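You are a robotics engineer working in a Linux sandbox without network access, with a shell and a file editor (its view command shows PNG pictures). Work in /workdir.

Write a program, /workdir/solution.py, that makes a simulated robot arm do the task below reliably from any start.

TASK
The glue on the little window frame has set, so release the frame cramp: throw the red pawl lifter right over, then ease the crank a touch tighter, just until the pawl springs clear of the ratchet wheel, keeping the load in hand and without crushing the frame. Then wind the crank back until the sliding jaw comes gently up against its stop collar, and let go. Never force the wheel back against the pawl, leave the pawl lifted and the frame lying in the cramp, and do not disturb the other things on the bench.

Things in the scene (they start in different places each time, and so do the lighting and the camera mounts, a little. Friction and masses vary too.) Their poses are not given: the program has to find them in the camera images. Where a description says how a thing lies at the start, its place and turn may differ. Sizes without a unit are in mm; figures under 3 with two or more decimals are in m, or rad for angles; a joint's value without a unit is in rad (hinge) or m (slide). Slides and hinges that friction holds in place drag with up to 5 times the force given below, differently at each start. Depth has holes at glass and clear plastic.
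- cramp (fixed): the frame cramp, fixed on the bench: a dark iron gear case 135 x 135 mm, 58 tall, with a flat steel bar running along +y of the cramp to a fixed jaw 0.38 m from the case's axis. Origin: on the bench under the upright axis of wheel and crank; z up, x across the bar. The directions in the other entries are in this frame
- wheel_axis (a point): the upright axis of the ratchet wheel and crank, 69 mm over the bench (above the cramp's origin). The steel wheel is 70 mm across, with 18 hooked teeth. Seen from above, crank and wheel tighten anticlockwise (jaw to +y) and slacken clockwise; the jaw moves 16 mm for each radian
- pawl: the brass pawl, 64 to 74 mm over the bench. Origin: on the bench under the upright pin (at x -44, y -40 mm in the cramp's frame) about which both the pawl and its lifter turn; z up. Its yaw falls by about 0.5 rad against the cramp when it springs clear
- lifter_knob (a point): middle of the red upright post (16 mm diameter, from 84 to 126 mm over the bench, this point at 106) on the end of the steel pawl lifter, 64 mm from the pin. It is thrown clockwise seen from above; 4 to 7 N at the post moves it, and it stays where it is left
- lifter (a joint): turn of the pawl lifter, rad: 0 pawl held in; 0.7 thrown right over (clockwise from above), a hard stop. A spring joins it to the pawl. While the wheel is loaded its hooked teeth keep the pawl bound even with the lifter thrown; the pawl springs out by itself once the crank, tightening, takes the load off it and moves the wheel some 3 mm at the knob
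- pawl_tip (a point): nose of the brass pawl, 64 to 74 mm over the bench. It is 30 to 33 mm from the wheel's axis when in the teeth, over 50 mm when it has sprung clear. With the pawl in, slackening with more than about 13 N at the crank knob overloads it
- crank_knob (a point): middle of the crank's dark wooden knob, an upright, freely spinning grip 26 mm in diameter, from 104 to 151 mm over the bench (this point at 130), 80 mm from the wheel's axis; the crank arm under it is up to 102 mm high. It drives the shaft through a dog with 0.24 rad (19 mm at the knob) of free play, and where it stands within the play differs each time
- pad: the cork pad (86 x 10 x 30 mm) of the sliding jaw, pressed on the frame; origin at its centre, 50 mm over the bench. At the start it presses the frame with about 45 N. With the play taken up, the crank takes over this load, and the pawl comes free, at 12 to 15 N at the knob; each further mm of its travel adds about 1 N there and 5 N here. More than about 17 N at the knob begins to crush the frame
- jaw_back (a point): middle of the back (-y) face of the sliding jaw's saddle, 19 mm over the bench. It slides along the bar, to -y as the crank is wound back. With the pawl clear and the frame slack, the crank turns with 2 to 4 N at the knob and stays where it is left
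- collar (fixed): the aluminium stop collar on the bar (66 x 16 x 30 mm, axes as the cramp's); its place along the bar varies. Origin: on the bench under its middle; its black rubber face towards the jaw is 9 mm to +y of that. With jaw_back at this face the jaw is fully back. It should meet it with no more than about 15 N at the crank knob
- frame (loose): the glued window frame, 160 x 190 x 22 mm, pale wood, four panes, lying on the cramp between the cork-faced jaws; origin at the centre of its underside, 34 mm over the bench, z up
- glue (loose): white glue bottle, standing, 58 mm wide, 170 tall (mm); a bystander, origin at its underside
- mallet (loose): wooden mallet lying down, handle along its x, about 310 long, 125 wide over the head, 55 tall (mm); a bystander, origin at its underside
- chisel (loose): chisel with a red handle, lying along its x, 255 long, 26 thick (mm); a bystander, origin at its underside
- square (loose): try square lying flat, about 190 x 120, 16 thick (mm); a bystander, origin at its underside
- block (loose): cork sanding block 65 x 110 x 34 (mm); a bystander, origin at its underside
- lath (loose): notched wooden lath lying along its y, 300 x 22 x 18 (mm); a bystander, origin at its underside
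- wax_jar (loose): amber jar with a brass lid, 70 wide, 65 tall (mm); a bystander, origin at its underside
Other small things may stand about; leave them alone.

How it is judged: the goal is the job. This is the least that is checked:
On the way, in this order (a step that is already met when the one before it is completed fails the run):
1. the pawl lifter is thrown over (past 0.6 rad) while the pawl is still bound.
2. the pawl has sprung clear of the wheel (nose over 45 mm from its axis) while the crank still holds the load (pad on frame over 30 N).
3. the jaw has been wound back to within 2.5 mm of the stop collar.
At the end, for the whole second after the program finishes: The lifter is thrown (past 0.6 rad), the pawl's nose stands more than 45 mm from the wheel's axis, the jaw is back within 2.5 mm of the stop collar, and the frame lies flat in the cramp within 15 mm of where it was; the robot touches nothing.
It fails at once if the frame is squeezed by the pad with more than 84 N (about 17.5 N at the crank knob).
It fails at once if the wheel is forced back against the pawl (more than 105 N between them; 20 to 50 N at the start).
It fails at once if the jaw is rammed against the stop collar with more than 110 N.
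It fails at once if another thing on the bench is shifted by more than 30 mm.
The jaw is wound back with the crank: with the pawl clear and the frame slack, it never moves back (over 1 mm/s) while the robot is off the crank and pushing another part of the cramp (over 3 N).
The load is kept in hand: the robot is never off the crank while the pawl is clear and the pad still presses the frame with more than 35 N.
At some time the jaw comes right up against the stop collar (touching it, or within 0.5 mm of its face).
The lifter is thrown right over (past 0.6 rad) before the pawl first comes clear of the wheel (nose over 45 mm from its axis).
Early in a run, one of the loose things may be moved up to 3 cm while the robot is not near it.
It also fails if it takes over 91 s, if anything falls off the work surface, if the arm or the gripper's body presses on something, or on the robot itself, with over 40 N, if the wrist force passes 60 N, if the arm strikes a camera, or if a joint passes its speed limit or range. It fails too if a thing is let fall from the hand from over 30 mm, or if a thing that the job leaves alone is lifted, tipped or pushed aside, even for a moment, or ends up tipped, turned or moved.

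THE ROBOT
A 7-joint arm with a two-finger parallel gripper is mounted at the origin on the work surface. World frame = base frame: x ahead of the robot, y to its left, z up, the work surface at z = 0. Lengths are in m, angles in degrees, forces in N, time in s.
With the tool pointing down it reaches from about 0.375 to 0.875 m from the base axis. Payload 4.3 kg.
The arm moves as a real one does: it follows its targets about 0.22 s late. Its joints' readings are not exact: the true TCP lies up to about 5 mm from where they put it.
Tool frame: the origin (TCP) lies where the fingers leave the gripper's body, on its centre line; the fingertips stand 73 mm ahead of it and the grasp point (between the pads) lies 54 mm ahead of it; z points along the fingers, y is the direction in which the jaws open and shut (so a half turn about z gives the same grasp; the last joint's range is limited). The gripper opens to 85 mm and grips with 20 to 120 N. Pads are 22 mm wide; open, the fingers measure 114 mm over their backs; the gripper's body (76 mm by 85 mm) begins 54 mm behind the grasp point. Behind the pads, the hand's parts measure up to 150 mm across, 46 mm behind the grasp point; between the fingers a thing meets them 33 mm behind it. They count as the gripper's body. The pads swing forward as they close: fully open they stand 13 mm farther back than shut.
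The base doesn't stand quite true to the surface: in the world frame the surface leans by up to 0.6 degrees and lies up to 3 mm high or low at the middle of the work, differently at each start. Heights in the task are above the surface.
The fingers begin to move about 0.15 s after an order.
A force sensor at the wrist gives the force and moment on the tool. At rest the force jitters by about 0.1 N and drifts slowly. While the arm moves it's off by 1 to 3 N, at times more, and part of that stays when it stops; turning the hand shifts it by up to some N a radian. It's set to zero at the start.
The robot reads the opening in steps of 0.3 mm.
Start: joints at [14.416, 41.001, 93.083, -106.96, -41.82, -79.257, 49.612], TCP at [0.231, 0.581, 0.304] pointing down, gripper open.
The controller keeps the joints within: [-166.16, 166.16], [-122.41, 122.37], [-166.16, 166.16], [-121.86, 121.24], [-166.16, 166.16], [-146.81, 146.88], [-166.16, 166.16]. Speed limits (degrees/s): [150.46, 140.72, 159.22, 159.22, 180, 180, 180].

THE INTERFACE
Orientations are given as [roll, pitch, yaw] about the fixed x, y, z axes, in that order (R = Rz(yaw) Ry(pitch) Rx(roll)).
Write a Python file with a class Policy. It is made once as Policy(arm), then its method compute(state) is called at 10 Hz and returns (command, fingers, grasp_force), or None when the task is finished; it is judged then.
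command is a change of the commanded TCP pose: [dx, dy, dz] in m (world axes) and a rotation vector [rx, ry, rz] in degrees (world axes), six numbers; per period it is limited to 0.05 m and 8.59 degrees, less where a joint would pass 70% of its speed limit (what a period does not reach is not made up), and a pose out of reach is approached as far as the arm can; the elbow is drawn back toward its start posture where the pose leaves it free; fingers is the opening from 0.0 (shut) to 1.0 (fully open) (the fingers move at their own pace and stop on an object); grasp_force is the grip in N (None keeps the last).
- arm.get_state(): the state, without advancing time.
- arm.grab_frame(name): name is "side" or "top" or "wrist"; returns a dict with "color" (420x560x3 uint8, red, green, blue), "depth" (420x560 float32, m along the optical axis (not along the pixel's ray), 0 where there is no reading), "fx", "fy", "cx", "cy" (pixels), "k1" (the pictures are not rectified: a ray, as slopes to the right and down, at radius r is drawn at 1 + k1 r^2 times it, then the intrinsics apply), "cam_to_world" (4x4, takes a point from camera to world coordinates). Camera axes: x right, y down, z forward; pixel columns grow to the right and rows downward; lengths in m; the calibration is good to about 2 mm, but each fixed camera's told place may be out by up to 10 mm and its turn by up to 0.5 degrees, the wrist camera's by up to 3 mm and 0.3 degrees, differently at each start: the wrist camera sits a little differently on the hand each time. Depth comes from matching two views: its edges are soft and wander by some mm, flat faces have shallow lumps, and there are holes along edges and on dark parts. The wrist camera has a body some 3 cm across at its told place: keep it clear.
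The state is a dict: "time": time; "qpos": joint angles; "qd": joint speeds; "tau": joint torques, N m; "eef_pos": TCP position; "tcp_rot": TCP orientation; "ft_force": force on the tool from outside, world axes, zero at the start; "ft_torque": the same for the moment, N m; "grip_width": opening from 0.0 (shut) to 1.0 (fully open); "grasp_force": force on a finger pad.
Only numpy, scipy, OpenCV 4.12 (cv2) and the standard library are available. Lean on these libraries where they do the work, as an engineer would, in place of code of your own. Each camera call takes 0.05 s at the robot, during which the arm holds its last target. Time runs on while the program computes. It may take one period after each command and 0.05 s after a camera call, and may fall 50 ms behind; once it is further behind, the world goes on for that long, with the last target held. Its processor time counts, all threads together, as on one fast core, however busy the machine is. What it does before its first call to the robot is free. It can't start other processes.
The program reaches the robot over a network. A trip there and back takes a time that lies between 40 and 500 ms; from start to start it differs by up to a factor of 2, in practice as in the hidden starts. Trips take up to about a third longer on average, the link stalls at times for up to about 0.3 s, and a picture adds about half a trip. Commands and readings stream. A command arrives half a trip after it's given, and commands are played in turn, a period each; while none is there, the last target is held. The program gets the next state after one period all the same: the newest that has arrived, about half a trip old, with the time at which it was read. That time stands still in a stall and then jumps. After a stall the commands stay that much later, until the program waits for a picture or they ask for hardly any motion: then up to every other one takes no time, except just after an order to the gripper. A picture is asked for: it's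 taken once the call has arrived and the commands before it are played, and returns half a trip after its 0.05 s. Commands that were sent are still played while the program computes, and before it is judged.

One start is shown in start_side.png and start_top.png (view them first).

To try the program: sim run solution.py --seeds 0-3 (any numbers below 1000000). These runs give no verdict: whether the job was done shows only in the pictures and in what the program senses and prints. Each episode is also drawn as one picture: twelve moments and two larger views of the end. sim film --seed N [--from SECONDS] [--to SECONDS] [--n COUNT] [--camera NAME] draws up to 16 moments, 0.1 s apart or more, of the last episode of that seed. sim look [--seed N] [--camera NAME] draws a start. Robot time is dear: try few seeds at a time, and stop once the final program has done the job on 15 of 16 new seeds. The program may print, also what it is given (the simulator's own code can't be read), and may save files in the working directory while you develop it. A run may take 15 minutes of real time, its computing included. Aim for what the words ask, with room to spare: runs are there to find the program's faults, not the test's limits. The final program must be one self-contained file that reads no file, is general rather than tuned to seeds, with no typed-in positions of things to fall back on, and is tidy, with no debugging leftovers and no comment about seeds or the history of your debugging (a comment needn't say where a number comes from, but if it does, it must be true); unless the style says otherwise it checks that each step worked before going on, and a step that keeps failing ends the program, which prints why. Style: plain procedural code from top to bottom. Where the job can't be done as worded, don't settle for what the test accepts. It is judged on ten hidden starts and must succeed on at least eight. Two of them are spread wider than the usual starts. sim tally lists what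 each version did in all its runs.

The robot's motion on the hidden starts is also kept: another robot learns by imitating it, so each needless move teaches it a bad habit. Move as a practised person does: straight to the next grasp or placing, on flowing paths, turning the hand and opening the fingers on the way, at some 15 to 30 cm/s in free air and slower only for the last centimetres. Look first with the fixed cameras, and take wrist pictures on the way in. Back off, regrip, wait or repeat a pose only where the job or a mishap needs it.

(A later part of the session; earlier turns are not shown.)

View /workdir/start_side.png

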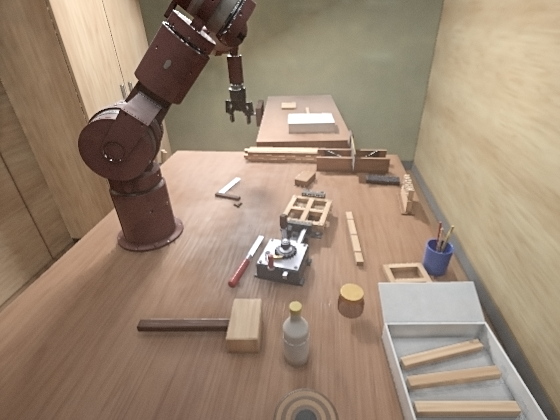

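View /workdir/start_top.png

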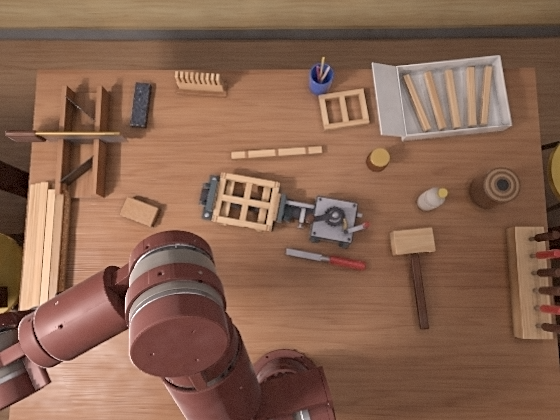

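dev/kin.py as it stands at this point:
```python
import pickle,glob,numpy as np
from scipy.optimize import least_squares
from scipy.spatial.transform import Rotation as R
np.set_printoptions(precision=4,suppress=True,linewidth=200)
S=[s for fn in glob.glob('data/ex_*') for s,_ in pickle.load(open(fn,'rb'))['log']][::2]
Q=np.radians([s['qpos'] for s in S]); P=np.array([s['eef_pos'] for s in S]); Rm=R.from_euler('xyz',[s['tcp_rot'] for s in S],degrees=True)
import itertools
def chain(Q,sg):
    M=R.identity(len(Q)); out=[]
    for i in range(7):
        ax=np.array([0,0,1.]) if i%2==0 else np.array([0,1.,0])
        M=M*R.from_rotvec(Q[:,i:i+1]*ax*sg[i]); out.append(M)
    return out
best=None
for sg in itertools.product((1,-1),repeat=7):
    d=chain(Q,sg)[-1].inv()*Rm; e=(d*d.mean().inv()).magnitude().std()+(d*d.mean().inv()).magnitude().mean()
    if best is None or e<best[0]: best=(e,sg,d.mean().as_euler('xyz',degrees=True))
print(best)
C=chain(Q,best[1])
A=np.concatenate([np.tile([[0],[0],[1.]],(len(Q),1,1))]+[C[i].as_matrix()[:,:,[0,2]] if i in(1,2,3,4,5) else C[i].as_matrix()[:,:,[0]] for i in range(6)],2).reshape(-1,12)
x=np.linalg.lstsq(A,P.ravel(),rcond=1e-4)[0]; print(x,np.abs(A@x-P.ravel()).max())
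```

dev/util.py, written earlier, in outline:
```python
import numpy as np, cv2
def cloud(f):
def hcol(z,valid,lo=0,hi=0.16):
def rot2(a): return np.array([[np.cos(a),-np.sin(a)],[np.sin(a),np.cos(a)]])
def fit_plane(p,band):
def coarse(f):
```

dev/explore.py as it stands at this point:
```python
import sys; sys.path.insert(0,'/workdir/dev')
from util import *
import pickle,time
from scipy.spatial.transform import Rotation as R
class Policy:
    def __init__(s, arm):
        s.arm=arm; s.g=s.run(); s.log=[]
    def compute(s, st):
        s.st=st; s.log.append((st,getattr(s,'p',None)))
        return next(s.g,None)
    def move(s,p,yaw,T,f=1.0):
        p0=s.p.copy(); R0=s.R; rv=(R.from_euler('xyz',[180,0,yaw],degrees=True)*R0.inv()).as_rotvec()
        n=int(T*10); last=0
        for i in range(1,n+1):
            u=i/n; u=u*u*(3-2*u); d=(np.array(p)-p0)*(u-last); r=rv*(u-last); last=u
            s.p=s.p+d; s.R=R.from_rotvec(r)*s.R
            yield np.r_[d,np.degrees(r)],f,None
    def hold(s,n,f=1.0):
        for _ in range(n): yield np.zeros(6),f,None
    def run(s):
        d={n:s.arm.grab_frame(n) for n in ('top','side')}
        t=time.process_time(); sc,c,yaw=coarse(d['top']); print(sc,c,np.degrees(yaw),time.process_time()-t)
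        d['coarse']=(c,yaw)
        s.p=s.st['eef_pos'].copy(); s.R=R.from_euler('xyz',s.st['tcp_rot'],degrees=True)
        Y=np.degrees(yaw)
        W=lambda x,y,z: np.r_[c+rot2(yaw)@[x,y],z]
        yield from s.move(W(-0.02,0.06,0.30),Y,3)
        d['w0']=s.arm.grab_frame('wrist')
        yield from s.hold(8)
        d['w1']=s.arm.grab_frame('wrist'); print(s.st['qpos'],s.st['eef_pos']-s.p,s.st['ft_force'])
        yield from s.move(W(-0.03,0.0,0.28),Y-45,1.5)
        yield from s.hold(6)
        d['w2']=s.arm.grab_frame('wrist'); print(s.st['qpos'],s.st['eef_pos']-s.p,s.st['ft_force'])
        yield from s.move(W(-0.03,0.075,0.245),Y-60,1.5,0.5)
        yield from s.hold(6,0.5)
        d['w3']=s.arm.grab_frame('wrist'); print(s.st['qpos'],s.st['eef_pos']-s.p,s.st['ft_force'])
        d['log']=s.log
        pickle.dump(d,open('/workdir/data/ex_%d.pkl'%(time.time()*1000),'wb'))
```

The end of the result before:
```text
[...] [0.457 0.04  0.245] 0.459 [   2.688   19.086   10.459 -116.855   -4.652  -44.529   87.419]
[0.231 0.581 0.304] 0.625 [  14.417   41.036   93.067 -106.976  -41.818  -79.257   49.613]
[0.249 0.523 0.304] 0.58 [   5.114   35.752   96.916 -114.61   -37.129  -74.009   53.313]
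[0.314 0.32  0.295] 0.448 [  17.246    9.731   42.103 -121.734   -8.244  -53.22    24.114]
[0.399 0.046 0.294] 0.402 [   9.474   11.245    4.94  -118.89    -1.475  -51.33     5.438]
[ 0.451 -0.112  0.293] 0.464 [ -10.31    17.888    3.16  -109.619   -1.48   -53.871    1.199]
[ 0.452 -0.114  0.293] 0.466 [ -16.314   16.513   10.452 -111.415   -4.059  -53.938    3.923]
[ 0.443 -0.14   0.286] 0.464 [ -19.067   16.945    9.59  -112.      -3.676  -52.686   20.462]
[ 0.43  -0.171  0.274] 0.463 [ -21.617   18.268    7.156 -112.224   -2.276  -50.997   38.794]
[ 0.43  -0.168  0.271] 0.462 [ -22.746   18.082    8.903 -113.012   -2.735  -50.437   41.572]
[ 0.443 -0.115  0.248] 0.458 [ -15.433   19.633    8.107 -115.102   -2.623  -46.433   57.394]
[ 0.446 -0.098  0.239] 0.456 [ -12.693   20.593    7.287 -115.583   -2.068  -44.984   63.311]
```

```bash
cd /workdir; cat >> dev/kin.py <<'E'
A=np.concatenate([np.tile(np.eye(3),(len(Q),1,1))]+[c.as_matrix() for c in C],2).reshape(-1,24)
x=np.linalg.lstsq(A,P.ravel(),rcond=1e-6)[0]; print(x.reshape(-1,3),np.abs(A@x-P.ravel()).max())
def fk(q):
    C=chain(q[None],best[1]); return np.concatenate([np.eye(3)]+[c.as_matrix()[0] for c in C],1)@x, C[-1].as_matrix()[0]
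from scipy.optimize import minimize
for z in (0.17,0.2,0.25,0.3):
  for q3 in (0,10,20,30,45):
    def res(v):
        q=np.radians([0,v[0],q3,-121.8,v[1],v[2],0]); p,M=fk(q); return [p[2]-z,M[0,2],M[1,2]]
    v=least_squares(res,[20,0,-40]).x; print(z,q3,np.hypot(*fk(np.radians([0,v[0],q3,-121.8,v[1],v[2],0]))[0][:2]).round(3),end=' | ')
  print()
E
python3 dev/kin.py
```

```text
(np.float64(5.649370437827663e-16), (1, 1, 1, -1, 1, -1, 1), array([  0.   ,   0.   , 179.997]))
[ 0.1973  0.0218  0.054   0.0243  0.0525  0.0243 -0.5784  0.1951  0.578   0.1951 -0.013  -0.3165] 0.055985206704367574
[[-0.     -0.      0.1823]
 [ 0.      0.0553  0.1823]
 [-0.      0.0553  0.2461]
 [ 0.     -0.045   0.2461]
 [ 0.     -0.045   0.1956]
 [-0.     -0.0346  0.1956]
 [ 0.     -0.0346  0.1501]
 [-0.     -0.      0.1501]] 7.216449660063518e-16
0.17 0 0.428 | 0.17 10 0.453 | 0.17 20 0.476 | 0.17 30 0.498 | 0.17 45 0.528 | 
0.2 0 0.42 | 0.2 10 0.443 | 0.2 20 0.465 | 0.2 30 0.486 | 0.2 45 0.516 | 
0.25 0 0.4 | 0.25 10 0.421 | 0.25 20 0.442 | 0.25 30 0.462 | 0.25 45 0.49 | 
0.3 0 0.373 | 0.3 10 0.393 | 0.3 20 0.413 | 0.3 30 0.432 | 0.3 45 0.459 |
```

```bash
cd /workdir; cat > dev/base.py <<'E'
from types import SimpleNamespace

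import cv2
import numpy as np
from scipy import ndimage
from scipy.interpolate import make_interp_spline, BSpline
from scipy.optimize import least_squares
from scipy.spatial.transform import Rotation

DT = 0.1

# The cramp, in its own frame (m, rad).
CASE_HALF = 0.0675
PLATE_TOP = 0.061
PIN = np.array([-0.044, -0.040])
LIFTER_RADIUS = 0.064
LIFTER_THROW = 0.7
POST_RADIUS = 0.008
CRANK_RADIUS = 0.080
CRANK_PLAY = 0.24
JAW_PER_RAD = 0.016

# The hand.
TIP_AHEAD = 0.073
PAD_HALF_WIDTH = 0.011
FULL_OPENING = 0.085


class Failure(Exception):
    """A step of the job did not work."""


def unit(angle):
    return np.array([np.cos(angle), np.sin(angle)])


def bearing(v):
    return np.arctan2(v[..., 1], v[..., 0])


def wrap(angle):
    return (angle + np.pi) % (2 * np.pi) - np.pi


def turn(angle):
    return np.array([unit(angle), unit(angle + np.pi / 2)]).T


def point_image(frame):
    """World position of every pixel, NaN where there is no depth."""
    depth = np.where(frame["depth"] > 0, frame["depth"], np.nan)
    rows, cols = np.indices(depth.shape, dtype=np.float32)
    matrix = np.array([[frame["fx"], 0, frame["cx"]], [0, frame["fy"], frame["cy"]], [0, 0, 1]])
    slopes = cv2.undistortPoints(np.dstack([cols, rows]).reshape(-1, 1, 2), matrix,
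                                 np.array([frame["k1"], 0, 0, 0])).reshape(*depth.shape, 2)
    pose = frame["cam_to_world"]
    return np.dstack([slopes * depth[..., None], depth]) @ pose[:3, :3].T + pose[:3, 3]


def fit_bench(points):
    """Coefficients (a, b, c) of the bench top z = a x + b y + c."""
    points = points[np.abs(points[:, 2]) < 0.03]
    design = np.c_[points[:, :2], np.ones(len(points))]
    plane = np.array([0, 0, np.median(points[:, 2])])
    for band in (0.015, 0.008, 0.005, 0.004):
        near = np.abs(points[:, 2] - design @ plane) < band
        plane = np.linalg.lstsq(design[near], points[near, 2], rcond=None)[0]
    return plane


def over_bench(points, plane):
    return points[..., 2] - points[..., :2] @ plane[:2] - plane[2]


def find_cramp(frame):
    """Rough axis and yaw of the cramp, by matching its outline to a height map of the bench."""
    cell, corner, shape = 0.006, np.array([0.15, -0.75]), (150, 250)
    points = point_image(frame).reshape(-1, 3)
    index = (points[:, :2] - corner) / cell
    keep = np.all((index >= 0) & (index < shape), axis=1) & (np.abs(points[:, 2]) < 0.2)
    points, index = points[keep], np.ravel_multi_index(index[keep].astype(int).T, shape)
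    count = np.bincount(index, minlength=np.prod(shape)).reshape(shape)
    total = np.bincount(index, over_bench(points, fit_bench(points[::7])), np.prod(shape))
    height = total.reshape(shape) / np.maximum(count, 1)

    def evidence(low, high):
        return np.where((height > low) & (height < high), 1.0, -1.0) * (count > 0)

    grid = np.mgrid[-0.12:0.12:0.008, -0.12:0.38:0.008].reshape(2, -1).T + 0.004
    x, y = np.abs(grid[:, 0]), grid[:, 1]
    square = np.abs(grid).max(axis=1)
    frame_edge = np.maximum(x - 0.08, np.abs(y - 0.275) - 0.095)
    parts = [(evidence(0.045, 0.11), grid[square < 0.064], 1.0),
             (evidence(-0.02, 0.04), grid[(square > 0.075) & (square < 0.1) & (y < 0.06)], 1.0),
             (evidence(0.078, 0.12), grid[np.hypot(x, y) < 0.016], 0.5),
             (evidence(0.04, 0.075), grid[(frame_edge < 0) & (frame_edge > -0.02)], 0.7)]

    # The case and the hub on it look alike from every side: they give the places worth trying.
    likely = ndimage.uniform_filter(parts[0][0], 17) + 0.5 * ndimage.uniform_filter(parts[2][0], 5)
    peaks = np.argwhere(likely == ndimage.maximum_filter(likely, 15))
    peaks = peaks[np.argsort(-likely[tuple(peaks.T)])[:4]]
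    places = (peaks[:, None] + np.mgrid[-2:3, -2:3].reshape(2, -1).T).reshape(-1, 2)
    best = (-np.inf, None, None)
    for yaw in np.radians(np.arange(-180, 180, 4)):
        score = 0
        for layer, outline, weight in parts:
            cells = places[:, None] + np.rint(outline @ turn(yaw).T / cell).astype(int)
            flat = np.ravel_multi_index((cells[..., 0], cells[..., 1]), shape, mode="clip")
            score = score + weight * layer.ravel()[flat].mean(axis=1)
        if score.max() > best[0]:
            best = (score.max(), corner + (places[score.argmax()] + 0.5) * cell, yaw)
    return best


def camera_error(points, hand_pos, hand_rot):
    """How far the wrist camera sees the finger pads from their true place, in the tool frame."""
    tool = (points[np.isfinite(points[..., 2])] - hand_pos) @ hand_rot
    pads = tool[(np.abs(tool[:, 2] - 0.052) < 0.008) & (np.abs(tool[:, 0] - PAD_HALF_WIDTH) < 0.008)
                & (np.abs(tool[:, 1]) < 0.055)]
    if len(pads) < 100:
        raise Failure("the wrist camera does not see the finger pads")
    side = pads[pads[:, 0] > np.percentile(pads[:, 0], 80) - 0.0012]
    return np.array([np.median(side[:, 0]) - PAD_HALF_WIDTH, np.percentile(side[:, 1], [10, 90]).mean(), 0])


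def in_cramp(points, cramp):
    """World points in the cramp's frame, as rows of x, y and height over the bench."""
    points = points[np.isfinite(points[..., 2])]
    return np.c_[(points[:, :2] - cramp.axis) @ turn(cramp.yaw), over_bench(points, cramp.bench)]


def fit_case(points, axis, yaw):
    """The cramp's pose, from the outline of its gear case in a wrist picture."""
    bench = fit_bench(points[::3, ::3].reshape(-1, 3))
    height = over_bench(points, bench)
    near = np.linalg.norm(points[..., :2] - axis, axis=-1)
    shaft = (near < 0.05) & (height > 0.1035) & (height < 0.110)
    shaft = ndimage.binary_opening(shaft, iterations=3)
    if shaft.sum() < 30:
        raise Failure("the crank's shaft is not in the wrist picture")
    axis = np.median(points[shaft, :2], axis=0)
    high = ndimage.binary_closing(height > 0.053, iterations=2)
    rim = high & ~ndimage.binary_erosion(high, border_value=1) & (height > 0.05) & (height < 0.063)
    rim = points[rim, :2]
    rim = rim[np.abs(np.abs((rim - axis) @ turn(yaw)).max(axis=1) - CASE_HALF) < 0.015]

    def misfit(p):
        return np.abs((rim - p[:2]) @ turn(p[2])).max(axis=1) - p[3]

    fit = least_squares(misfit, [*axis, yaw, CASE_HALF], loss="soft_l1", f_scale=0.002)
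    fit = least_squares(misfit, fit.x, loss="cauchy", f_scale=0.0008)
    print('case', (fit.x[:2]-axis).round(4), np.degrees(fit.x[2]).round(2), fit.x[3].round(4), len(rim), (np.abs(fit.fun)<0.0015).sum())
    return SimpleNamespace(axis=fit.x[:2], yaw=fit.x[2], bench=bench, shaft=axis)


def top_centre(cloud, centre, radius, low, high):
    """Middle of the flat top, between two heights, of a thing that circles a centre."""
    top = cloud[(np.abs(np.linalg.norm(cloud[:, :2] - centre, axis=1) - radius) < 0.02)
                & (cloud[:, 2] > low) & (cloud[:, 2] < high), :2]
    return top


def lever_angle(cloud, inner, outer, low, high):
    """Direction from the pin of a flat lever whose top lies between two heights."""
    spoke = cloud[:, :2] - PIN
    length = np.linalg.norm(spoke, axis=1)
    on = ((length > inner) & (length < outer) & (cloud[:, 2] > low) & (cloud[:, 2] < high)
          & (np.linalg.norm(cloud[:, :2], axis=1) > 0.038))
    return np.median(bearing(spoke[on])) if on.sum() > 20 else np.nan, on.sum()


def bar_profile(cloud):
    strip = cloud[(cloud[:, 0] > -0.016) & (cloud[:, 0] < 0.004) & (cloud[:, 2] < 0.07) & (cloud[:,2]>0.02)]
    ys = np.arange(0.072, 0.2, 0.001)
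    return ys, np.array([np.median(strip[np.abs(strip[:, 1] - y) < 0.001, 2]) if (np.abs(strip[:, 1] - y) < 0.001).any() else np.nan for y in ys])
E
cat > dev/t1.py <<'E'
import sys; sys.path.insert(0,'dev')
from base import *
import pickle,glob,time
np.set_printoptions(precision=4,suppress=True,linewidth=220)
for fn in sorted(glob.glob('data/ex_*')):
    d=pickle.load(open(fn,'rb')); t=time.time(); sc,c,yaw=find_cramp(d['top']); print('====',sc,c,np.degrees(yaw),time.time()-t)
    s=d['log'][-1][0]; T=d['w3']['cam_to_world']; Rt=Rotation.from_euler('xyz',s['tcp_rot'],degrees=True).as_matrix()
    H=np.eye(4);H[:3,:3]=Rt;H[:3,3]=s['eef_pos']; C=np.linalg.inv(H)@T
    for k in ('w0','w1','w2','w3'):
        t=time.time(); P=point_image(d[k]); H=d[k]['cam_to_world']@np.linalg.inv(C)
        e=camera_error(P,H[:3,3],H[:3,:3]); P=P-H[:3,:3]@e
        try: cr=fit_case(P,c,yaw)
        except Failure as x: print(x); continue
        cl=in_cramp(P,cr)
        kn=top_centre(cl,0,0.08,0.147,0.156); po=top_centre(cl,PIN,0.064,0.122,0.130); po=po[po[:,1]<-0.05] 
        kn=kn.mean(0); po=po.mean(0)-PIN
        print(k,e,cr.axis,'knob',np.linalg.norm(kn).round(4),np.degrees(bearing(kn)).round(1),'post',np.linalg.norm(po).round(4),np.degrees(bearing(po)).round(1),'lifter',lever_angle(cl,0.018,0.045,0.079,0.088),'pawl',lever_angle(cl,0.018,0.032,0.070,0.077),round(time.time()-t,2))
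        if k=='w1': ys,h=bar_profile(cl); print((h*1000).round(0)[:100])
E
python3 dev/t1.py 2>&1 | grep -v Warn
```

```text
  kn=kn.mean(0); po=po.mean(0)-PIN
  ret = um.true_divide(
==== 2.468801402999516 [0.465 0.063] 8.0 0.12402486801147461
case [-0.0079 -0.0056] 9.72 0.0646 614 490
w0 [-0.0003 -0.0013  0.    ] [0.4671 0.0471] knob 0.0768 106.6 post 0.0656 -54.0 lifter (np.float64(-0.8151992398998646), np.int64(639)) pawl (np.float64(0.09342279740052106), np.int64(254)) 0.11
case [-0.0079 -0.0054] 9.71 0.0648 624 489
w1 [-0.0002 -0.0014  0.    ] [0.4672 0.0471] knob 0.0764 106.6 post 0.0658 -53.8 lifter (np.float64(-0.8189922266102327), np.int64(697)) pawl (np.float64(0.0943885883161185), np.int64(257)) 0.1
[30. 30. 30. 30. 30. 30. 30. 30. 30. 30. 30. 30. 30. 30. 30. 30. 30. 30. 30. 30. 30. 30. 30. 30. 30. 31. 33. 34. 35. 35. 35. 35. 35. 35. 35. 35. 35. 35. 34. 34. 32. 31. 31. 30. 30. 30. 30. 30. 30. 30. 30. 30. 30. 30.
 30. 30. 30. 30. 30. 30. 30. 30. 30. 30. 31. 31. 31. 32. 32. 32. 32. 32. 32. 32. 32. 32. 32. 32. 32. 32. 32. 32. 32. 32. 32. 32. 32. 34. 47. 54. 65. 67. 67. 67. 67. 67. 67. 67. 67. 67.]
case [-0.0073 -0.0017] 9.95 0.0652 572 465
w2 [-0.0003 -0.0013  0.    ] [0.4674 0.0452] knob 0.0765 106.6 post 0.0654 -53.7 lifter (np.float64(-0.7910990234953326), np.int64(975)) pawl (np.float64(0.10513054716004577), np.int64(326)) 0.1
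case [-0.0062 -0.0039] 9.87 0.0651 510 408
w3 [-0.0001 -0.0015  0.    ] [0.4663 0.0453] knob 0.0765 106.8 post nan nan lifter (np.float64(0.2735565984328848), np.int64(48)) pawl (np.float64(0.176868209689544), np.int64(288)) 0.1
==== 2.627564480527334 [ 0.477 -0.039] -12.000000000000002 0.11499953269958496
case [-0.0103 -0.0023] -11.54 0.0648 627 494
w0 [-0.0007  0.0016  0.    ] [ 0.4611 -0.0421] knob 0.0774 99.9 post 0.0653 -54.1 lifter (np.float64(-0.8231185184784864), np.int64(663)) pawl (np.float64(0.09186607469679704), np.int64(249)) 0.1
case [-0.011  -0.0013] -11.28 0.065 631 522
w1 [-0.0007  0.0017  0.    ] [ 0.4612 -0.0419] knob 0.0774 99.4 post 0.0655 -54.7 lifter (np.float64(-0.8221880859991684), np.int64(647)) pawl (np.float64(0.09347633195349597), np.int64(257)) 0.1
[30. 30. 30. 30. 30. 30. 30. 30. 30. 30. 30. 30. 30. 30. 30. 30. 30. 30. 30. 30. 30. 30. 30. 30. 30. 30. 30. 30. 30. 30. 30. 30. 30. 31. 32. 33. 34. 35. 35. 35. 35. 35. 35. 35. 35. 35. 34. 34. 34. 32. 31. 30. 30. 30.
 30. 30. 30. 30. 30. 30. 30. 30. 30. 30. 31. 32. 32. 32. 32. 32. 32. 32. 32. 32. 32. 32. 32. 32. 32. 32. 32. 32. 32. 32. 32. 32. 32. 33. 50. 50. 54. 66. 67. 67. 67. 67. 66. 67. 67. 67.]
case [-0.007   0.0018] -11.4 0.0655 559 452
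w2 [-0.0007  0.0015  0.    ] [ 0.4612 -0.0441] knob 0.0768 100.4 post 0.0656 -54.5 lifter (np.float64(-0.8060707287827606), np.int64(961)) pawl (np.float64(0.10550273262426749), np.int64(323)) 0.1
case [-0.0075 -0.0003] -11.41 0.0655 548 453
w3 [-0.0006  0.0015  0.    ] [ 0.4607 -0.044 ] knob 0.0772 100.3 post nan nan lifter (np.float64(-0.662184680338062), np.int64(539)) pawl (np.float64(0.10253673650025392), np.int64(476)) 0.1
==== 2.5845511308659894 [ 0.471 -0.213] -12.000000000000002 0.11187195777893066
case [-0.0087 -0.0027] -9.76 0.0648 599 476
w0 [-0.0012  0.0009  0.    ] [ 0.462  -0.2144] knob 0.0773 105.5 post nan nan lifter (np.float64(-0.8378195692796973), np.int64(649)) pawl (np.float64(0.08480422261564764), np.int64(265)) 0.1
case [-0.0096 -0.0021] -9.7 0.0646 615 495
w1 [-0.0014  0.001   0.    ] [ 0.4626 -0.2142] knob 0.0772 105.8 post 0.065 -55.0 lifter (np.float64(-0.8302835614862719), np.int64(651)) pawl (np.float64(0.09299193423002679), np.int64(261)) 0.1
[30. 30. 30. 30. 30. 30. 30. 30. 30. 30. 30. 30. 30. 30. 30. 30. 30. 30. 30. 30. 30. 30. 30. 30. 29. 30. 30. 30. 30. 31. 32. 34. 35. 35. 35. 35. 35. 35. 35. 35. 34. 35. 35. 34. 33. 31. 30. 30. 30. 30. 30. 30. 30. 30.
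 30. 30. 30. 30. 30. 29. 30. 30. 29. 30. 31. 31. 32. 32. 32. 32. 32. 32. 32. 32. 32. 32. 32. 33. 32. 32. 32. 32. 32. 32. 32. 32. 32. 37. 49. 55. 66. 66. 66. 67. 67. 67. 67. 67. 67. 67.]
case [-0.008   0.0008] -9.58 0.0651 546 422
w2 [-0.0013  0.0009  0.    ] [ 0.4615 -0.2159] knob 0.0764 105.5 post 0.062 -55.1 lifter (np.float64(-0.8117964627845325), np.int64(1043)) pawl (np.float64(0.12044070517954689), np.int64(334)) 0.1
case [-0.0041 -0.0091] -10.0 0.065 443 335
w3 [-0.0012  0.0008  0.    ] [ 0.4604 -0.215 ] knob 0.0764 106.0 post nan nan lifter (nan, np.int64(0)) pawl (nan, np.int64(0)) 0.1
```

```bash
cd /workdir; cat > dev/t2.py <<'E'
import sys; sys.path.insert(0,'dev')
from base import *
import pickle,glob,time
np.set_printoptions(precision=1,suppress=True,linewidth=220)
def circ(P,mask,lo,h,c0,r0,tol):
    m=ndimage.binary_closing(mask,iterations=2); rim=m&~ndimage.binary_erosion(m,border_value=1)&mask
    q=P[rim,:2]; q=q[abs(np.linalg.norm(q-c0,axis=1)-r0)<tol]
    if len(q)<10: return np.full(3,np.nan)
    f=lambda p: np.linalg.norm(q-p[:2],axis=1)-p[2]
    return least_squares(f,[*c0,r0],loss='cauchy',f_scale=0.0007).x
for fn in sorted(glob.glob('data/ex_*')):
    d=pickle.load(open(fn,'rb')); sc,c,yaw=find_cramp(d['top'])
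    for k in ('w0','w1','w2','w3'):
        P=point_image(d[k])
        cr=fit_case(P,c,yaw); case=cr.axis; cr.axis=cr.shaft
        h=over_bench(P,cr.bench); Q=np.dstack([(P[...,:2]-cr.axis)@turn(cr.yaw),h])
        hub=circ(Q,h>0.098,0,h,np.zeros(2),0.018,0.005)
        cl=in_cramp(P,cr)
        kn=top_centre(cl,0,0.08,0.147,0.156).mean(0); po=top_centre(cl,PIN,0.064,0.122,0.130); po=po[po[:,1]<-0.05].mean(0)
        kc=circ(Q,h>0.143,0,h,kn,0.012,0.005)
        pin=circ(Q,h>0.080,0,h,PIN,0.009,0.005)
        print(k,cr.axis*1000,'case',(case-cr.axis)@turn(cr.yaw)*1000,'hub',hub*1000,'knob',kn*1000,(np.linalg.norm(kn)*1000).round(1),kc*1000,(np.linalg.norm(kc[:2]-hub[:2])*1000).round(1),'pin',pin*1000,'post',(np.linalg.norm(po-PIN)*1000).round(1),np.degrees(bearing(po-PIN)).round(1))
E
python3 dev/t2.py 2>&1 | grep ^w
```

```text
w0 [474.6  54. ] case [-8.8 -4.2] hub [-1.5 -2.2 15.6] knob [-30.6  69.5] 75.9 [-31.3  69.4  11.6] 77.6 pin [-45.5 -43.    9.7] post 64.6 -62.5
w1 [474.7  53.8] case [-8.7 -4. ] hub [-3.  -1.1 16.9] knob [-30.5  69.2] 75.7 [-31.3  69.7  11.6] 76.2 pin [-45.3 -42.7   9.9] post 64.6 -62.2
w2 [475.3  48.2] case [-7.5 -0.4] hub [ 0.4  2.6 15.7] knob [-29.4  72.8] 78.6 [-29.6  74.3  11.7] 77.7 pin [-43.6 -37.6   9.3] post 61.6 -59.6
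w3 [473.6  50.1] case [-6.8 -2.7] hub [ 1.6 -0.5 15.6] knob [-28.8  70.5] 76.2 [-29.3  71.5  12. ] 78.3 pin [-42.2 -40.5   9.8] post nan nan
w0 [470.5 -41.3] case [-9.6 -4.3] hub [-3.1  0.  18. ] knob [-22.9  72. ] 75.5 [-23.6  72.2  11.5] 75.1 pin [-46.2 -42.8   9.4] post 64.0 -63.4
w1 [471.1 -42.1] case [-10.5  -3.5] hub [-2.6 -0.8 16.1] knob [-23.2  72.9] 76.5 [-23.8  73.1  11.5] 76.9 pin [-47.5 -42.1   9.5] post 63.1 -64.4
w2 [466.6 -46.1] case [-7.2  0.4] hub [ 0.2  2.8 15.5] knob [-21.1  75.9] 78.8 [-21.3  77.1  11.3] 77.4 pin [-43.6 -37.5   9.9] post 61.4 -59.8
w3 [466.5 -43.6] case [-7.3 -1.8] hub [ 0.3  0.3 15.2] knob [-21.1  74.2] 77.1 [-21.1  75.4  11.7] 78.1 pin [-43.5 -39.6   9.8] post nan nan
w0 [ 469.4 -212.5] case [-8.1 -4.1] hub [-1.1 -2.5 16. ] knob [-28.8  70.4] 76.1 [-29.3  69.9  11.4] 77.6 pin [-44.8 -43.9  10.2] post nan nan
w1 [ 470.7 -212.8] case [-9.1 -3.7] hub [-2.7 -3.4 15.5] knob [-30.1  70.6] 76.8 [-30.5  70.5  11.6] 79.0 pin [-46.3 -43.3   9.7] post 63.5 -63.7
w2 [ 468.1 -216.2] case [-8.1 -0.5] hub [-0.3  2.  15.2] knob [-28.4  73.1] 78.4 [-28.7  74.1  11.4] 77.5 pin [-44.1 -38.3   9.9] post 58.2 -61.9
w3 [ 463.3 -205.1] case [-2.4 -9.7] hub [-1.8  3.2 15. ] knob [-23.7  64.4] 68.7 [-23.6  64.3  11.7] 64.8 pin [nan nan nan] post nan nan
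```

```bash
cd /workdir; cat > dev/t3.py <<'E'
import sys; sys.path.insert(0,'dev')
from base import *
from util import hcol
import pickle,glob,time
fn=sorted(glob.glob('data/ex_*'))[1]
d=pickle.load(open(fn,'rb')); sc,c,yaw=find_cramp(d['top']); rows=[]
for k,(u,v) in (('w1',(195,110)),('w2',(125,110))):
    P=point_image(d[k]); cr=fit_case(P,c,yaw); h=np.nan_to_num(over_bench(P,cr.bench))
    sl=np.s_[v:v+(150 if k=='w1' else 235),u:u+200]
    Z=lambda a:cv2.resize(a[sl],None,fx=4,fy=4,interpolation=cv2.INTER_CUBIC)
    im=Z(d[k]['color'][...,::-1].copy()); hh=Z(h)
    for t,col in((0.1035,(0,0,255)),(0.095,(0,255,0)),(0.143,(255,0,0))):
        cs,_=cv2.findContours((hh>t).astype(np.uint8),cv2.RETR_EXTERNAL,cv2.CHAIN_APPROX_NONE); cv2.drawContours(im,[x for x in cs if len(x)>60],-1,col,1)
    rows.append(np.hstack([im,Z(hcol(h,h>0,0.09,0.112))]))
cv2.imwrite('pics/a.png',np.vstack(rows))
E
python3 dev/t3.py
```

View /workdir/pics/a.png

```text
case [-0.011  -0.0013] -11.28 0.065 631 522
case [-0.007   0.0018] -11.4 0.0655 559 452
```

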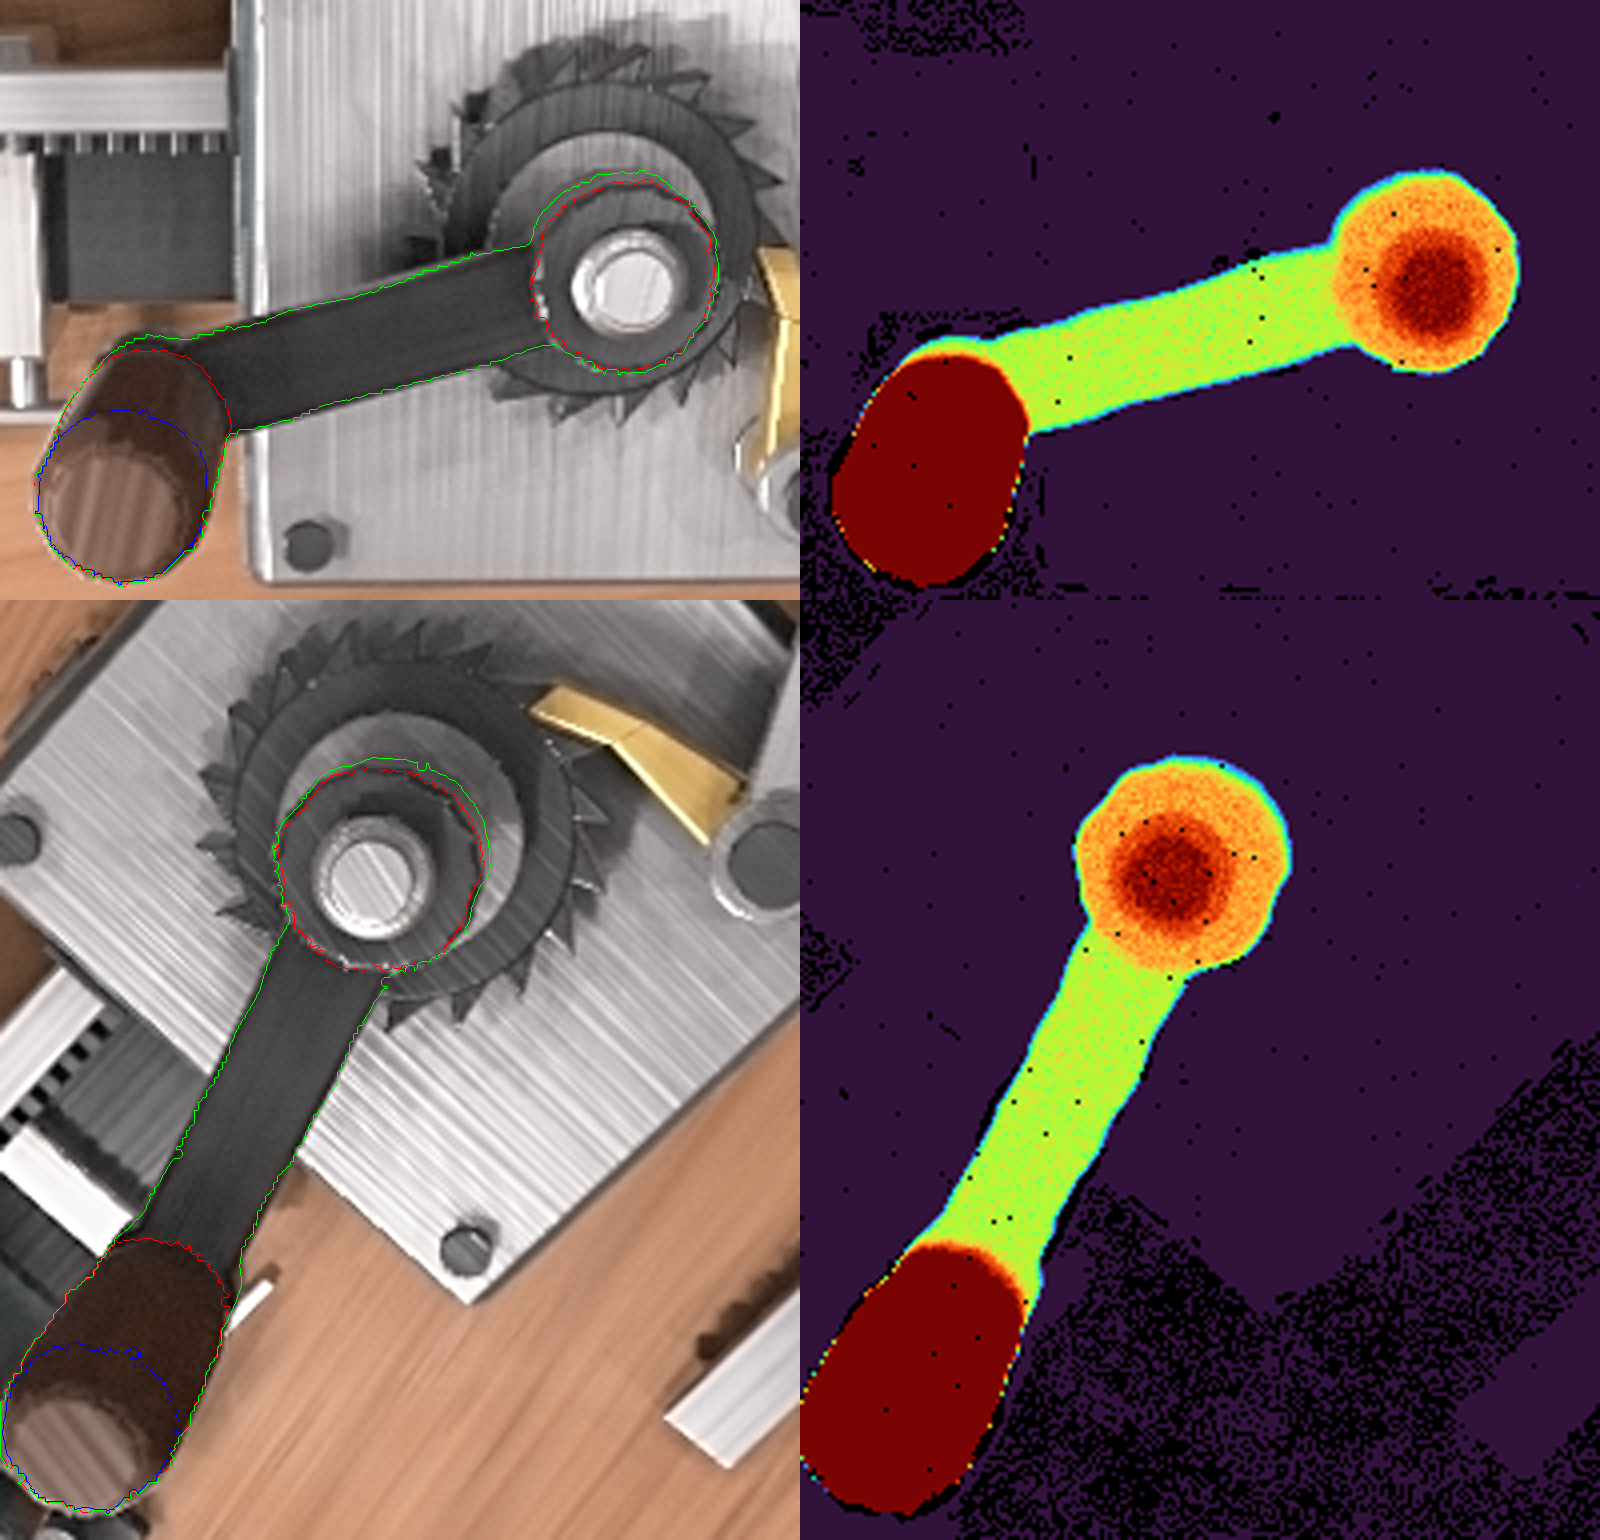

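```bash
cd /workdir; python3 - <<'E'
s=open('dev/base.py').read()
s=s.replace("(height > 0.1035) & (height < 0.110)","(height > 0.104) & (height < 0.118)").replace("shaft = ndimage.binary_opening(shaft, iterations=3)","shaft = ndimage.binary_opening(ndimage.binary_closing(shaft), iterations=3) & shaft").replace("axis = np.median(points[shaft, :2], axis=0)","axis = points[shaft, :2].mean(axis=0)")
open('dev/base.py','w').write(s)
s=open('dev/t2.py').read()
s=s.replace("hub=circ(Q,h>0.098,0,h,np.zeros(2),0.018,0.005)","hub=cl0=in_cramp(P,cr); hub=cl0[(np.linalg.norm(cl0[:,:2],axis=1)<0.012)&(cl0[:,2]>0.1095)].mean(0)").replace("0.147,0.156","0.149,0.156")
open('dev/t2.py','w').write(s)
E
python3 dev/t2.py 2>&1 | grep ^w
```

```text
w0 [474.4  52.5] case [-8.4 -2.8] hub [ -0.4  -1.4 111.2] knob [-30.8  71. ] 77.4 [-30.9  70.9  11.6] 78.5 pin [-45.1 -41.9   9.9] post 63.5 -61.6
w1 [474.5  52.2] case [-8.2 -2.4] hub [ -0.4  -1.1 111.3] knob [-30.7  70.9] 77.3 [-30.8  71.2  11.6] 78.5 pin [-44.8 -41.4  10. ] post 63.4 -61.1
w2 [475.4  49.5] case [-7.9 -1.7] hub [  0.7   0.8 111.3] knob [-29.9  72.3] 78.3 [-29.9  73.   11.7] 78.4 pin [-43.9 -38.8   9.2] post 62.5 -60.4
w3 [474.9  49.9] case [-7.9 -2.3] hub [  0.7  -0.6 111.3] knob [-30.1  71.6] 77.6 [-30.4  71.9  12. ] 78.9 pin [-43.3 -40.1   9.8] post nan nan
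w0 [468.9 -42.8] case [-8.4 -2.5] hub [ -7.9   1.8 244.2] knob [-22.2  74. ] 77.3 [-22.4  74.1  11.5] 73.7 pin [-45.  -41.2   9.6] post 62.9 -61.7
w1 [468.9 -43.1] case [-8.5 -2. ] hub [ -6.3  -1.7 270.6] knob [-21.8  74.6] 77.7 [-21.8  74.6  11.5] 77.9 pin [-45.7 -40.9   9.7] post 62.7 -62.2
w2 [467.4 -44.7] case [-7.8 -1.2] hub [  0.4   1.2 118. ] knob [-21.8  75.1] 78.2 [-21.9  75.6  11.3] 77.6 pin [-44.1 -38.9   9.9] post 62.5 -60.9
w3 [466.8 -43.5] case [-7.5 -1.9] hub [  0.1  -0.1 111.3] knob [-21.4  74.7] 77.8 [-21.3  75.2  11.7] 78.3 pin [-43.7 -39.7   9.8] post nan nan
w0 [ 468.9 -214.2] case [-8.  -2.3] hub [ -0.6  -1.5 111.1] knob [-29.2  72. ] 77.7 [-29.1  71.7  11.4] 78.6 pin [-44.7 -42.5  10.5] post nan nan
w1 [ 469.  -214.3] case [-7.7 -2. ] hub [ -1.   -1.2 111.4] knob [-29.3  72.2] 77.9 [-29.1  72.2  11.6] 78.6 pin [-44.9 -41.8   9.8] post 62.6 -61.8
w2 [ 468. -215.] case [-7.8 -1.7] hub [ -0.    0.4 111.3] knob [-28.3  72.5] 77.8 [-28.4  72.9  11.4] 77.9 pin [-43.8 -39.4   9.9] post 59.4 -62.2
w3 [ 463.7 -205.1] case [-2.8 -9.8] hub [  1.5  -2.5 109.8] knob [-24.1  64.6] 68.9 [-24.   64.2  11.7] 71.4 pin [nan nan nan] post nan nan
```

```bash
cd /workdir; python3 - <<'E'
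s=open('dev/base.py').read()
s=s.replace("    print('case'","    #print('case'")
s=s.replace("    high = ndimage.binary_closing(height > 0.053","    cap = (np.linalg.norm(points[..., :2] - axis, axis=-1) < 0.012) & (height > 0.109) & (height < 0.118)\n    axis = points[cap, :2].mean(axis=0)\n    high = ndimage.binary_closing(height > 0.053")
s=s.replace("axis=fit.x[:2], yaw","axis=axis, yaw")
open('dev/base.py','w').write(s)
E
cat > dev/exp2.py <<'E'
import sys; sys.path.insert(0,'/workdir/dev')
from base import *
import pickle,time
np.set_printoptions(precision=4,suppress=True,linewidth=220)
def rot(st): return Rotation.from_euler('xyz',st['tcp_rot'],degrees=True).as_matrix()
def order(b,pos,yaw):
    c=np.r_[pos-b.pos,0,0,np.degrees(yaw-b.yaw)]; b.pos=np.array(pos); b.yaw=yaw
    return c,b.opening/FULL_OPENING,b.grip
def hold(b,n):
    for _ in range(n): yield order(b,b.pos,b.yaw)
def glide(b,pts,speed):
    pts=np.array([np.r_[b.pos,b.yaw]]+pts); k=min(3,len(pts)-1)
    sp=BSpline(np.r_[np.zeros(k),np.linspace(0,1,len(pts)-k+1),np.ones(k)],pts,k)(np.linspace(0,1,200))
    L=np.r_[0,np.cumsum(np.linalg.norm(np.diff(sp,axis=0)*[1,1,1,0.15],axis=1))]
    s=v=0
    while s<L[-1]:
        v=min(speed,v+0.5*DT,np.sqrt(2*0.25*(L[-1]-s))*0.9+0.002); s=min(L[-1],s+v*DT)
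        p=[np.interp(s,L,c) for c in sp.T]; yield order(b,np.array(p[:3]),p[3])
def run(b,D):
    D['top']=b.arm.grab_frame('top'); D['wopen']=b.arm.grab_frame('wrist'); st=b.state
    C=rot(st).T@D['wopen']['cam_to_world'][:3,:3], rot(st).T@(D['wopen']['cam_to_world'][:3,3]-st['eef_pos'])
    print('open err',camera_error(point_image(D['wopen']),st['eef_pos'],rot(st)))
    sc,c,yaw=find_cramp(D['top']); print(sc,c,np.degrees(yaw))
    b.pos=st['eef_pos'].copy(); b.yaw=np.radians(st['tcp_rot'][2]); b.opening=0.003
    view=np.r_[c+turn(yaw)@[-0.025,0.0],0.30,yaw+np.radians(25)]
    p0=np.r_[b.pos,b.yaw]; mids=[]
    for u in (0.3,0.7):
        m=p0+(view-p0)*u; m[:2]=unit(bearing(p0)+(bearing(view)-bearing(p0))*u)*(np.hypot(*p0[:2])*(1-u)+np.hypot(*view[:2])*u)*1.04; mids.append(m)
    b.tag='transit'
    yield from glide(b,mids+[view],0.28)
    f=D['view']=b.arm.grab_frame('wrist'); P=point_image(f)
    Rh=f['cam_to_world'][:3,:3]@C[0].T; ph=f['cam_to_world'][:3,3]-Rh@C[1]
    e=camera_error(P,ph,Rh); print('shut err',e); P=P-Rh@e
    cr=fit_case(P,c,yaw); cl=in_cramp(P,cr); D['cr']=vars(cr); D['e']=e
    kn=top_centre(cl,0,0.08,0.149,0.156).mean(0); po=top_centre(cl,PIN,0.064,0.122,0.130); po=po[po[:,1]<-0.05].mean(0)
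    print(cr,'knob',np.linalg.norm(kn),np.degrees(bearing(kn)),'post',np.linalg.norm(po-PIN),np.degrees(bearing(po-PIN)))
    ys,h=bar_profile(cl); print((h*1000).round(0)[15:100])
    def look(name):
        f=D[name]=b.arm.grab_frame('wrist'); Rh=f['cam_to_world'][:3,:3]@C[0].T
        cl=in_cramp(point_image(f)-Rh@e,cr); return lever_angle(cl,0.018,0.045,0.079,0.088)[0],lever_angle(cl,0.018,0.032,0.070,0.077)[0]
    b.tag='settle'
    yield from hold(b,5)
    print('lost',b.pos-b.state['eef_pos'],np.degrees(b.yaw)-b.state['tcp_rot'][2])
    b.pos=b.state['eef_pos'].copy(); b.yaw=np.radians(b.state['tcp_rot'][2])
    Z=lambda xy,h: np.r_[xy,xy@cr.bench[:2]+cr.bench[2]+h]
    pin=cr.axis+turn(cr.yaw)@PIN; a0=bearing(po-PIN)+cr.yaw; D['pin']=pin; D['a0']=a0
    def lp(t,h=0.171): return Z(pin+turn(a0-t)@[0.064,0.019],h),a0-t+np.pi/2
    def pose(x): return np.r_[x[0],x[1]]
    b.tag='to post'
    yield from glide(b,[pose(lp(-0.2,0.27)),pose(lp(-0.2,0.2)),pose(lp(-0.13))],0.25)
    yield from hold(b,6); F0=b.state['ft_force'].copy(); D['F0l']=F0
    b.tag='sweep'; t=-0.13; fs=[]
    while t<0.8:
        t+=0.05 if t<0.55 else 0.004
        yield order(b,*lp(t))
        F=(b.state['ft_force']-F0)@unit(a0-t+np.pi/2); fs.append(F)
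        if t>0.65 and F>np.median(fs[8:20])+7: break
    b.tag='lifter hold'
    yield from hold(b,8); print('lifter',t,look('thrown'))
    k0=bearing(kn)+cr.yaw; knob=cr.axis+0.08*unit(k0); ky=bearing(cr.axis+turn(cr.yaw)@[-0.025,-0.04]-knob)+np.radians(85)
    b.tag='to knob'
    g=glide(b,[pose(lp(t-0.15,0.175)),pose(lp(t-0.15,0.26)),np.r_[Z(knob,0.27),ky],np.r_[Z(knob,0.25),ky],np.r_[Z(knob,0.185),ky]],0.22)
    for cmd in g:
        if b.pos[2]>0.225: b.opening=0.048
        yield cmd
    yield from hold(b,8); F0=b.state['ft_force'].copy(); D['F0k']=F0; D['k0']=k0
    b.tag='grip'; b.opening=0; b.grip=40
    yield from hold(b,14); print('grip',b.state['grip_width']*85,b.state['grasp_force'],look('gripped'))
    b.tag='tighten'; s=0; r=0.08
    def kp(s): return Z(cr.axis+r*unit(k0+s/0.08),0.185),ky
    def Ft(s): return -(b.state['ft_force']-F0)@unit(k0+s/0.08+np.pi/2)
    def Fr(s): return (b.state['ft_force']-F0)@unit(k0+s/0.08)
    while Ft(s)<7 and s<0.028:
        s+=0.0003; yield order(b,*kp(s))
    for i in range(20):
        yield from hold(b,6); l=look('p%d'%i); print(round(s*1000,1),Ft(s).round(1),l)
        if l[1]<-0.15 or Ft(s)>17.5: break
        s+=0.0005; yield order(b,*kp(s))
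    if l[1]<-0.15:
        b.tag='wind'; s0=s
        hh=np.nan_to_num(h); ic=np.convolve(np.clip(hh[:68]-0.030,0,0.006),np.ones(14),'same').argmax(); iu=np.argmax(hh>0.05)
        gap=ys[iu]-0.0245-ys[ic]-0.009; print('gap',gap,ys[ic],ys[iu]); D['gap']=gap; D['s0']=s0
        end=s0-0.004-(gap/0.016+0.24)*0.08
        while s>end-0.03:
            s-=0.003 if s>end+0.02 else 0.0005
            r+=np.clip(Fr(s)*1e-5,-2e-4,2e-4)
            yield order(b,*kp(s))
            if s<s0-0.04 and Ft(s)<-11: break
        print('stop',s,end,r)
        b.tag='stop'; yield from hold(b,8)
        for i in range(6):
            s+=0.0005; yield order(b,*kp(s))
        yield from hold(b,4)
    b.tag='leave'; b.opening=0.048; yield from hold(b,6)
    yield from glide(b,[np.r_[b.pos+[0,0,0.1],b.yaw],view],0.2); yield from hold(b,4)
    f=D['end']=b.arm.grab_frame('wrist')
class Policy:
    def __init__(s,arm):
        s.b=SimpleNamespace(arm=arm,state=None,pos=np.zeros(3),yaw=0,opening=0.085,grip=20,tag=''); s.D={'log':[]}; s.g=run(s.b,s.D)
    def compute(s,st):
        s.b.state=st; c=next(s.g,None); s.D['log'].append((s.b.tag,st,s.b.pos.copy(),s.b.yaw))
        if c is None: pickle.dump(s.D,open('/workdir/data/e2_%d.pkl'%(time.time()*1000),'wb'))
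        return c
E
sim run dev/exp2.py --seeds 1-1
```

```text
seed 1: stopped at 6.12 s: the program stopped with an error, or used up its computing time (6.12 s, 0.18 s of it while the program computed)
  peaks (forces smoothed over 0.04 s; joint_speed as a share of its limit): {'wrist_N': 0.88, 'joint_speed': 0.47}
  printed:
    Traceback (most recent call last):
      File "/workdir/dev/exp2.py", line 101, in compute
        s.b.state=st; c=next(s.g,None); s.D['log'].append((s.b.tag,st,s.b.pos.copy(),s.b.yaw))
                        ~~~~^^^^^^^^^^
      File "/workdir/dev/exp2.py", line 56, in run
        F=(b.state['ft_force']-F0)@unit(a0-t+np.pi/2); fs.append(F)
          ~~~~~~~~~~~~~~~~~~~~~~~~^~~~~~~~~~~~~~~~~~~
    ValueError: matmul: Input operand 1 has a mismatch in its core dimension 0, with gufunc signature (n?,k),(k,m?)->(n?,m?) (size 2 is different from 3)
    open err [-0.0003 -0.0015  0.    ]
    2.468801402999516 [0.465 0.063] 8.0
    shut err [-0.0001 -0.0014  0.    ]
    namespace(axis=array([0.4747, 0.0496]), yaw=np.float64(0.17528472251266167), bench=array([-0.0178,  0.0045,  0.0056]), shaft=array([0.4747, 0.0496])) knob 0.07836676850339519 112.42134588533644 post 0.06225423400313294 -60.62003116365803
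    [30. 30. 30. 30. 30. 30. 30. 30. 30. 30. 31. 34. 35. 35. 35. 35. 35. 35. 35. 35. 35. 35. 34. 34. 33. 32. 31. 30. 30. 30. 30. 30. 30. 30. 30. 30. 30. 30. 30. 30. 30. 30. 30. 30. 30. 30. 30. 30. 31. 32. 32. 32. 32. 32.
     32. 32. 32. 32. 32. 32. 32. 32. 32. 32. 32. 32. 32. 32. 32. 32. 32. 32. 47. 50. 55. 66. 67. 67. 67. 67. 67. 67. 67. 67. 67.]
    lost [ 0.0001 -0.0003 -0.0002] -0.02809014755445105
seed 1 drawn, picture: /workdir/pics/film_5_1.png
1 run
```

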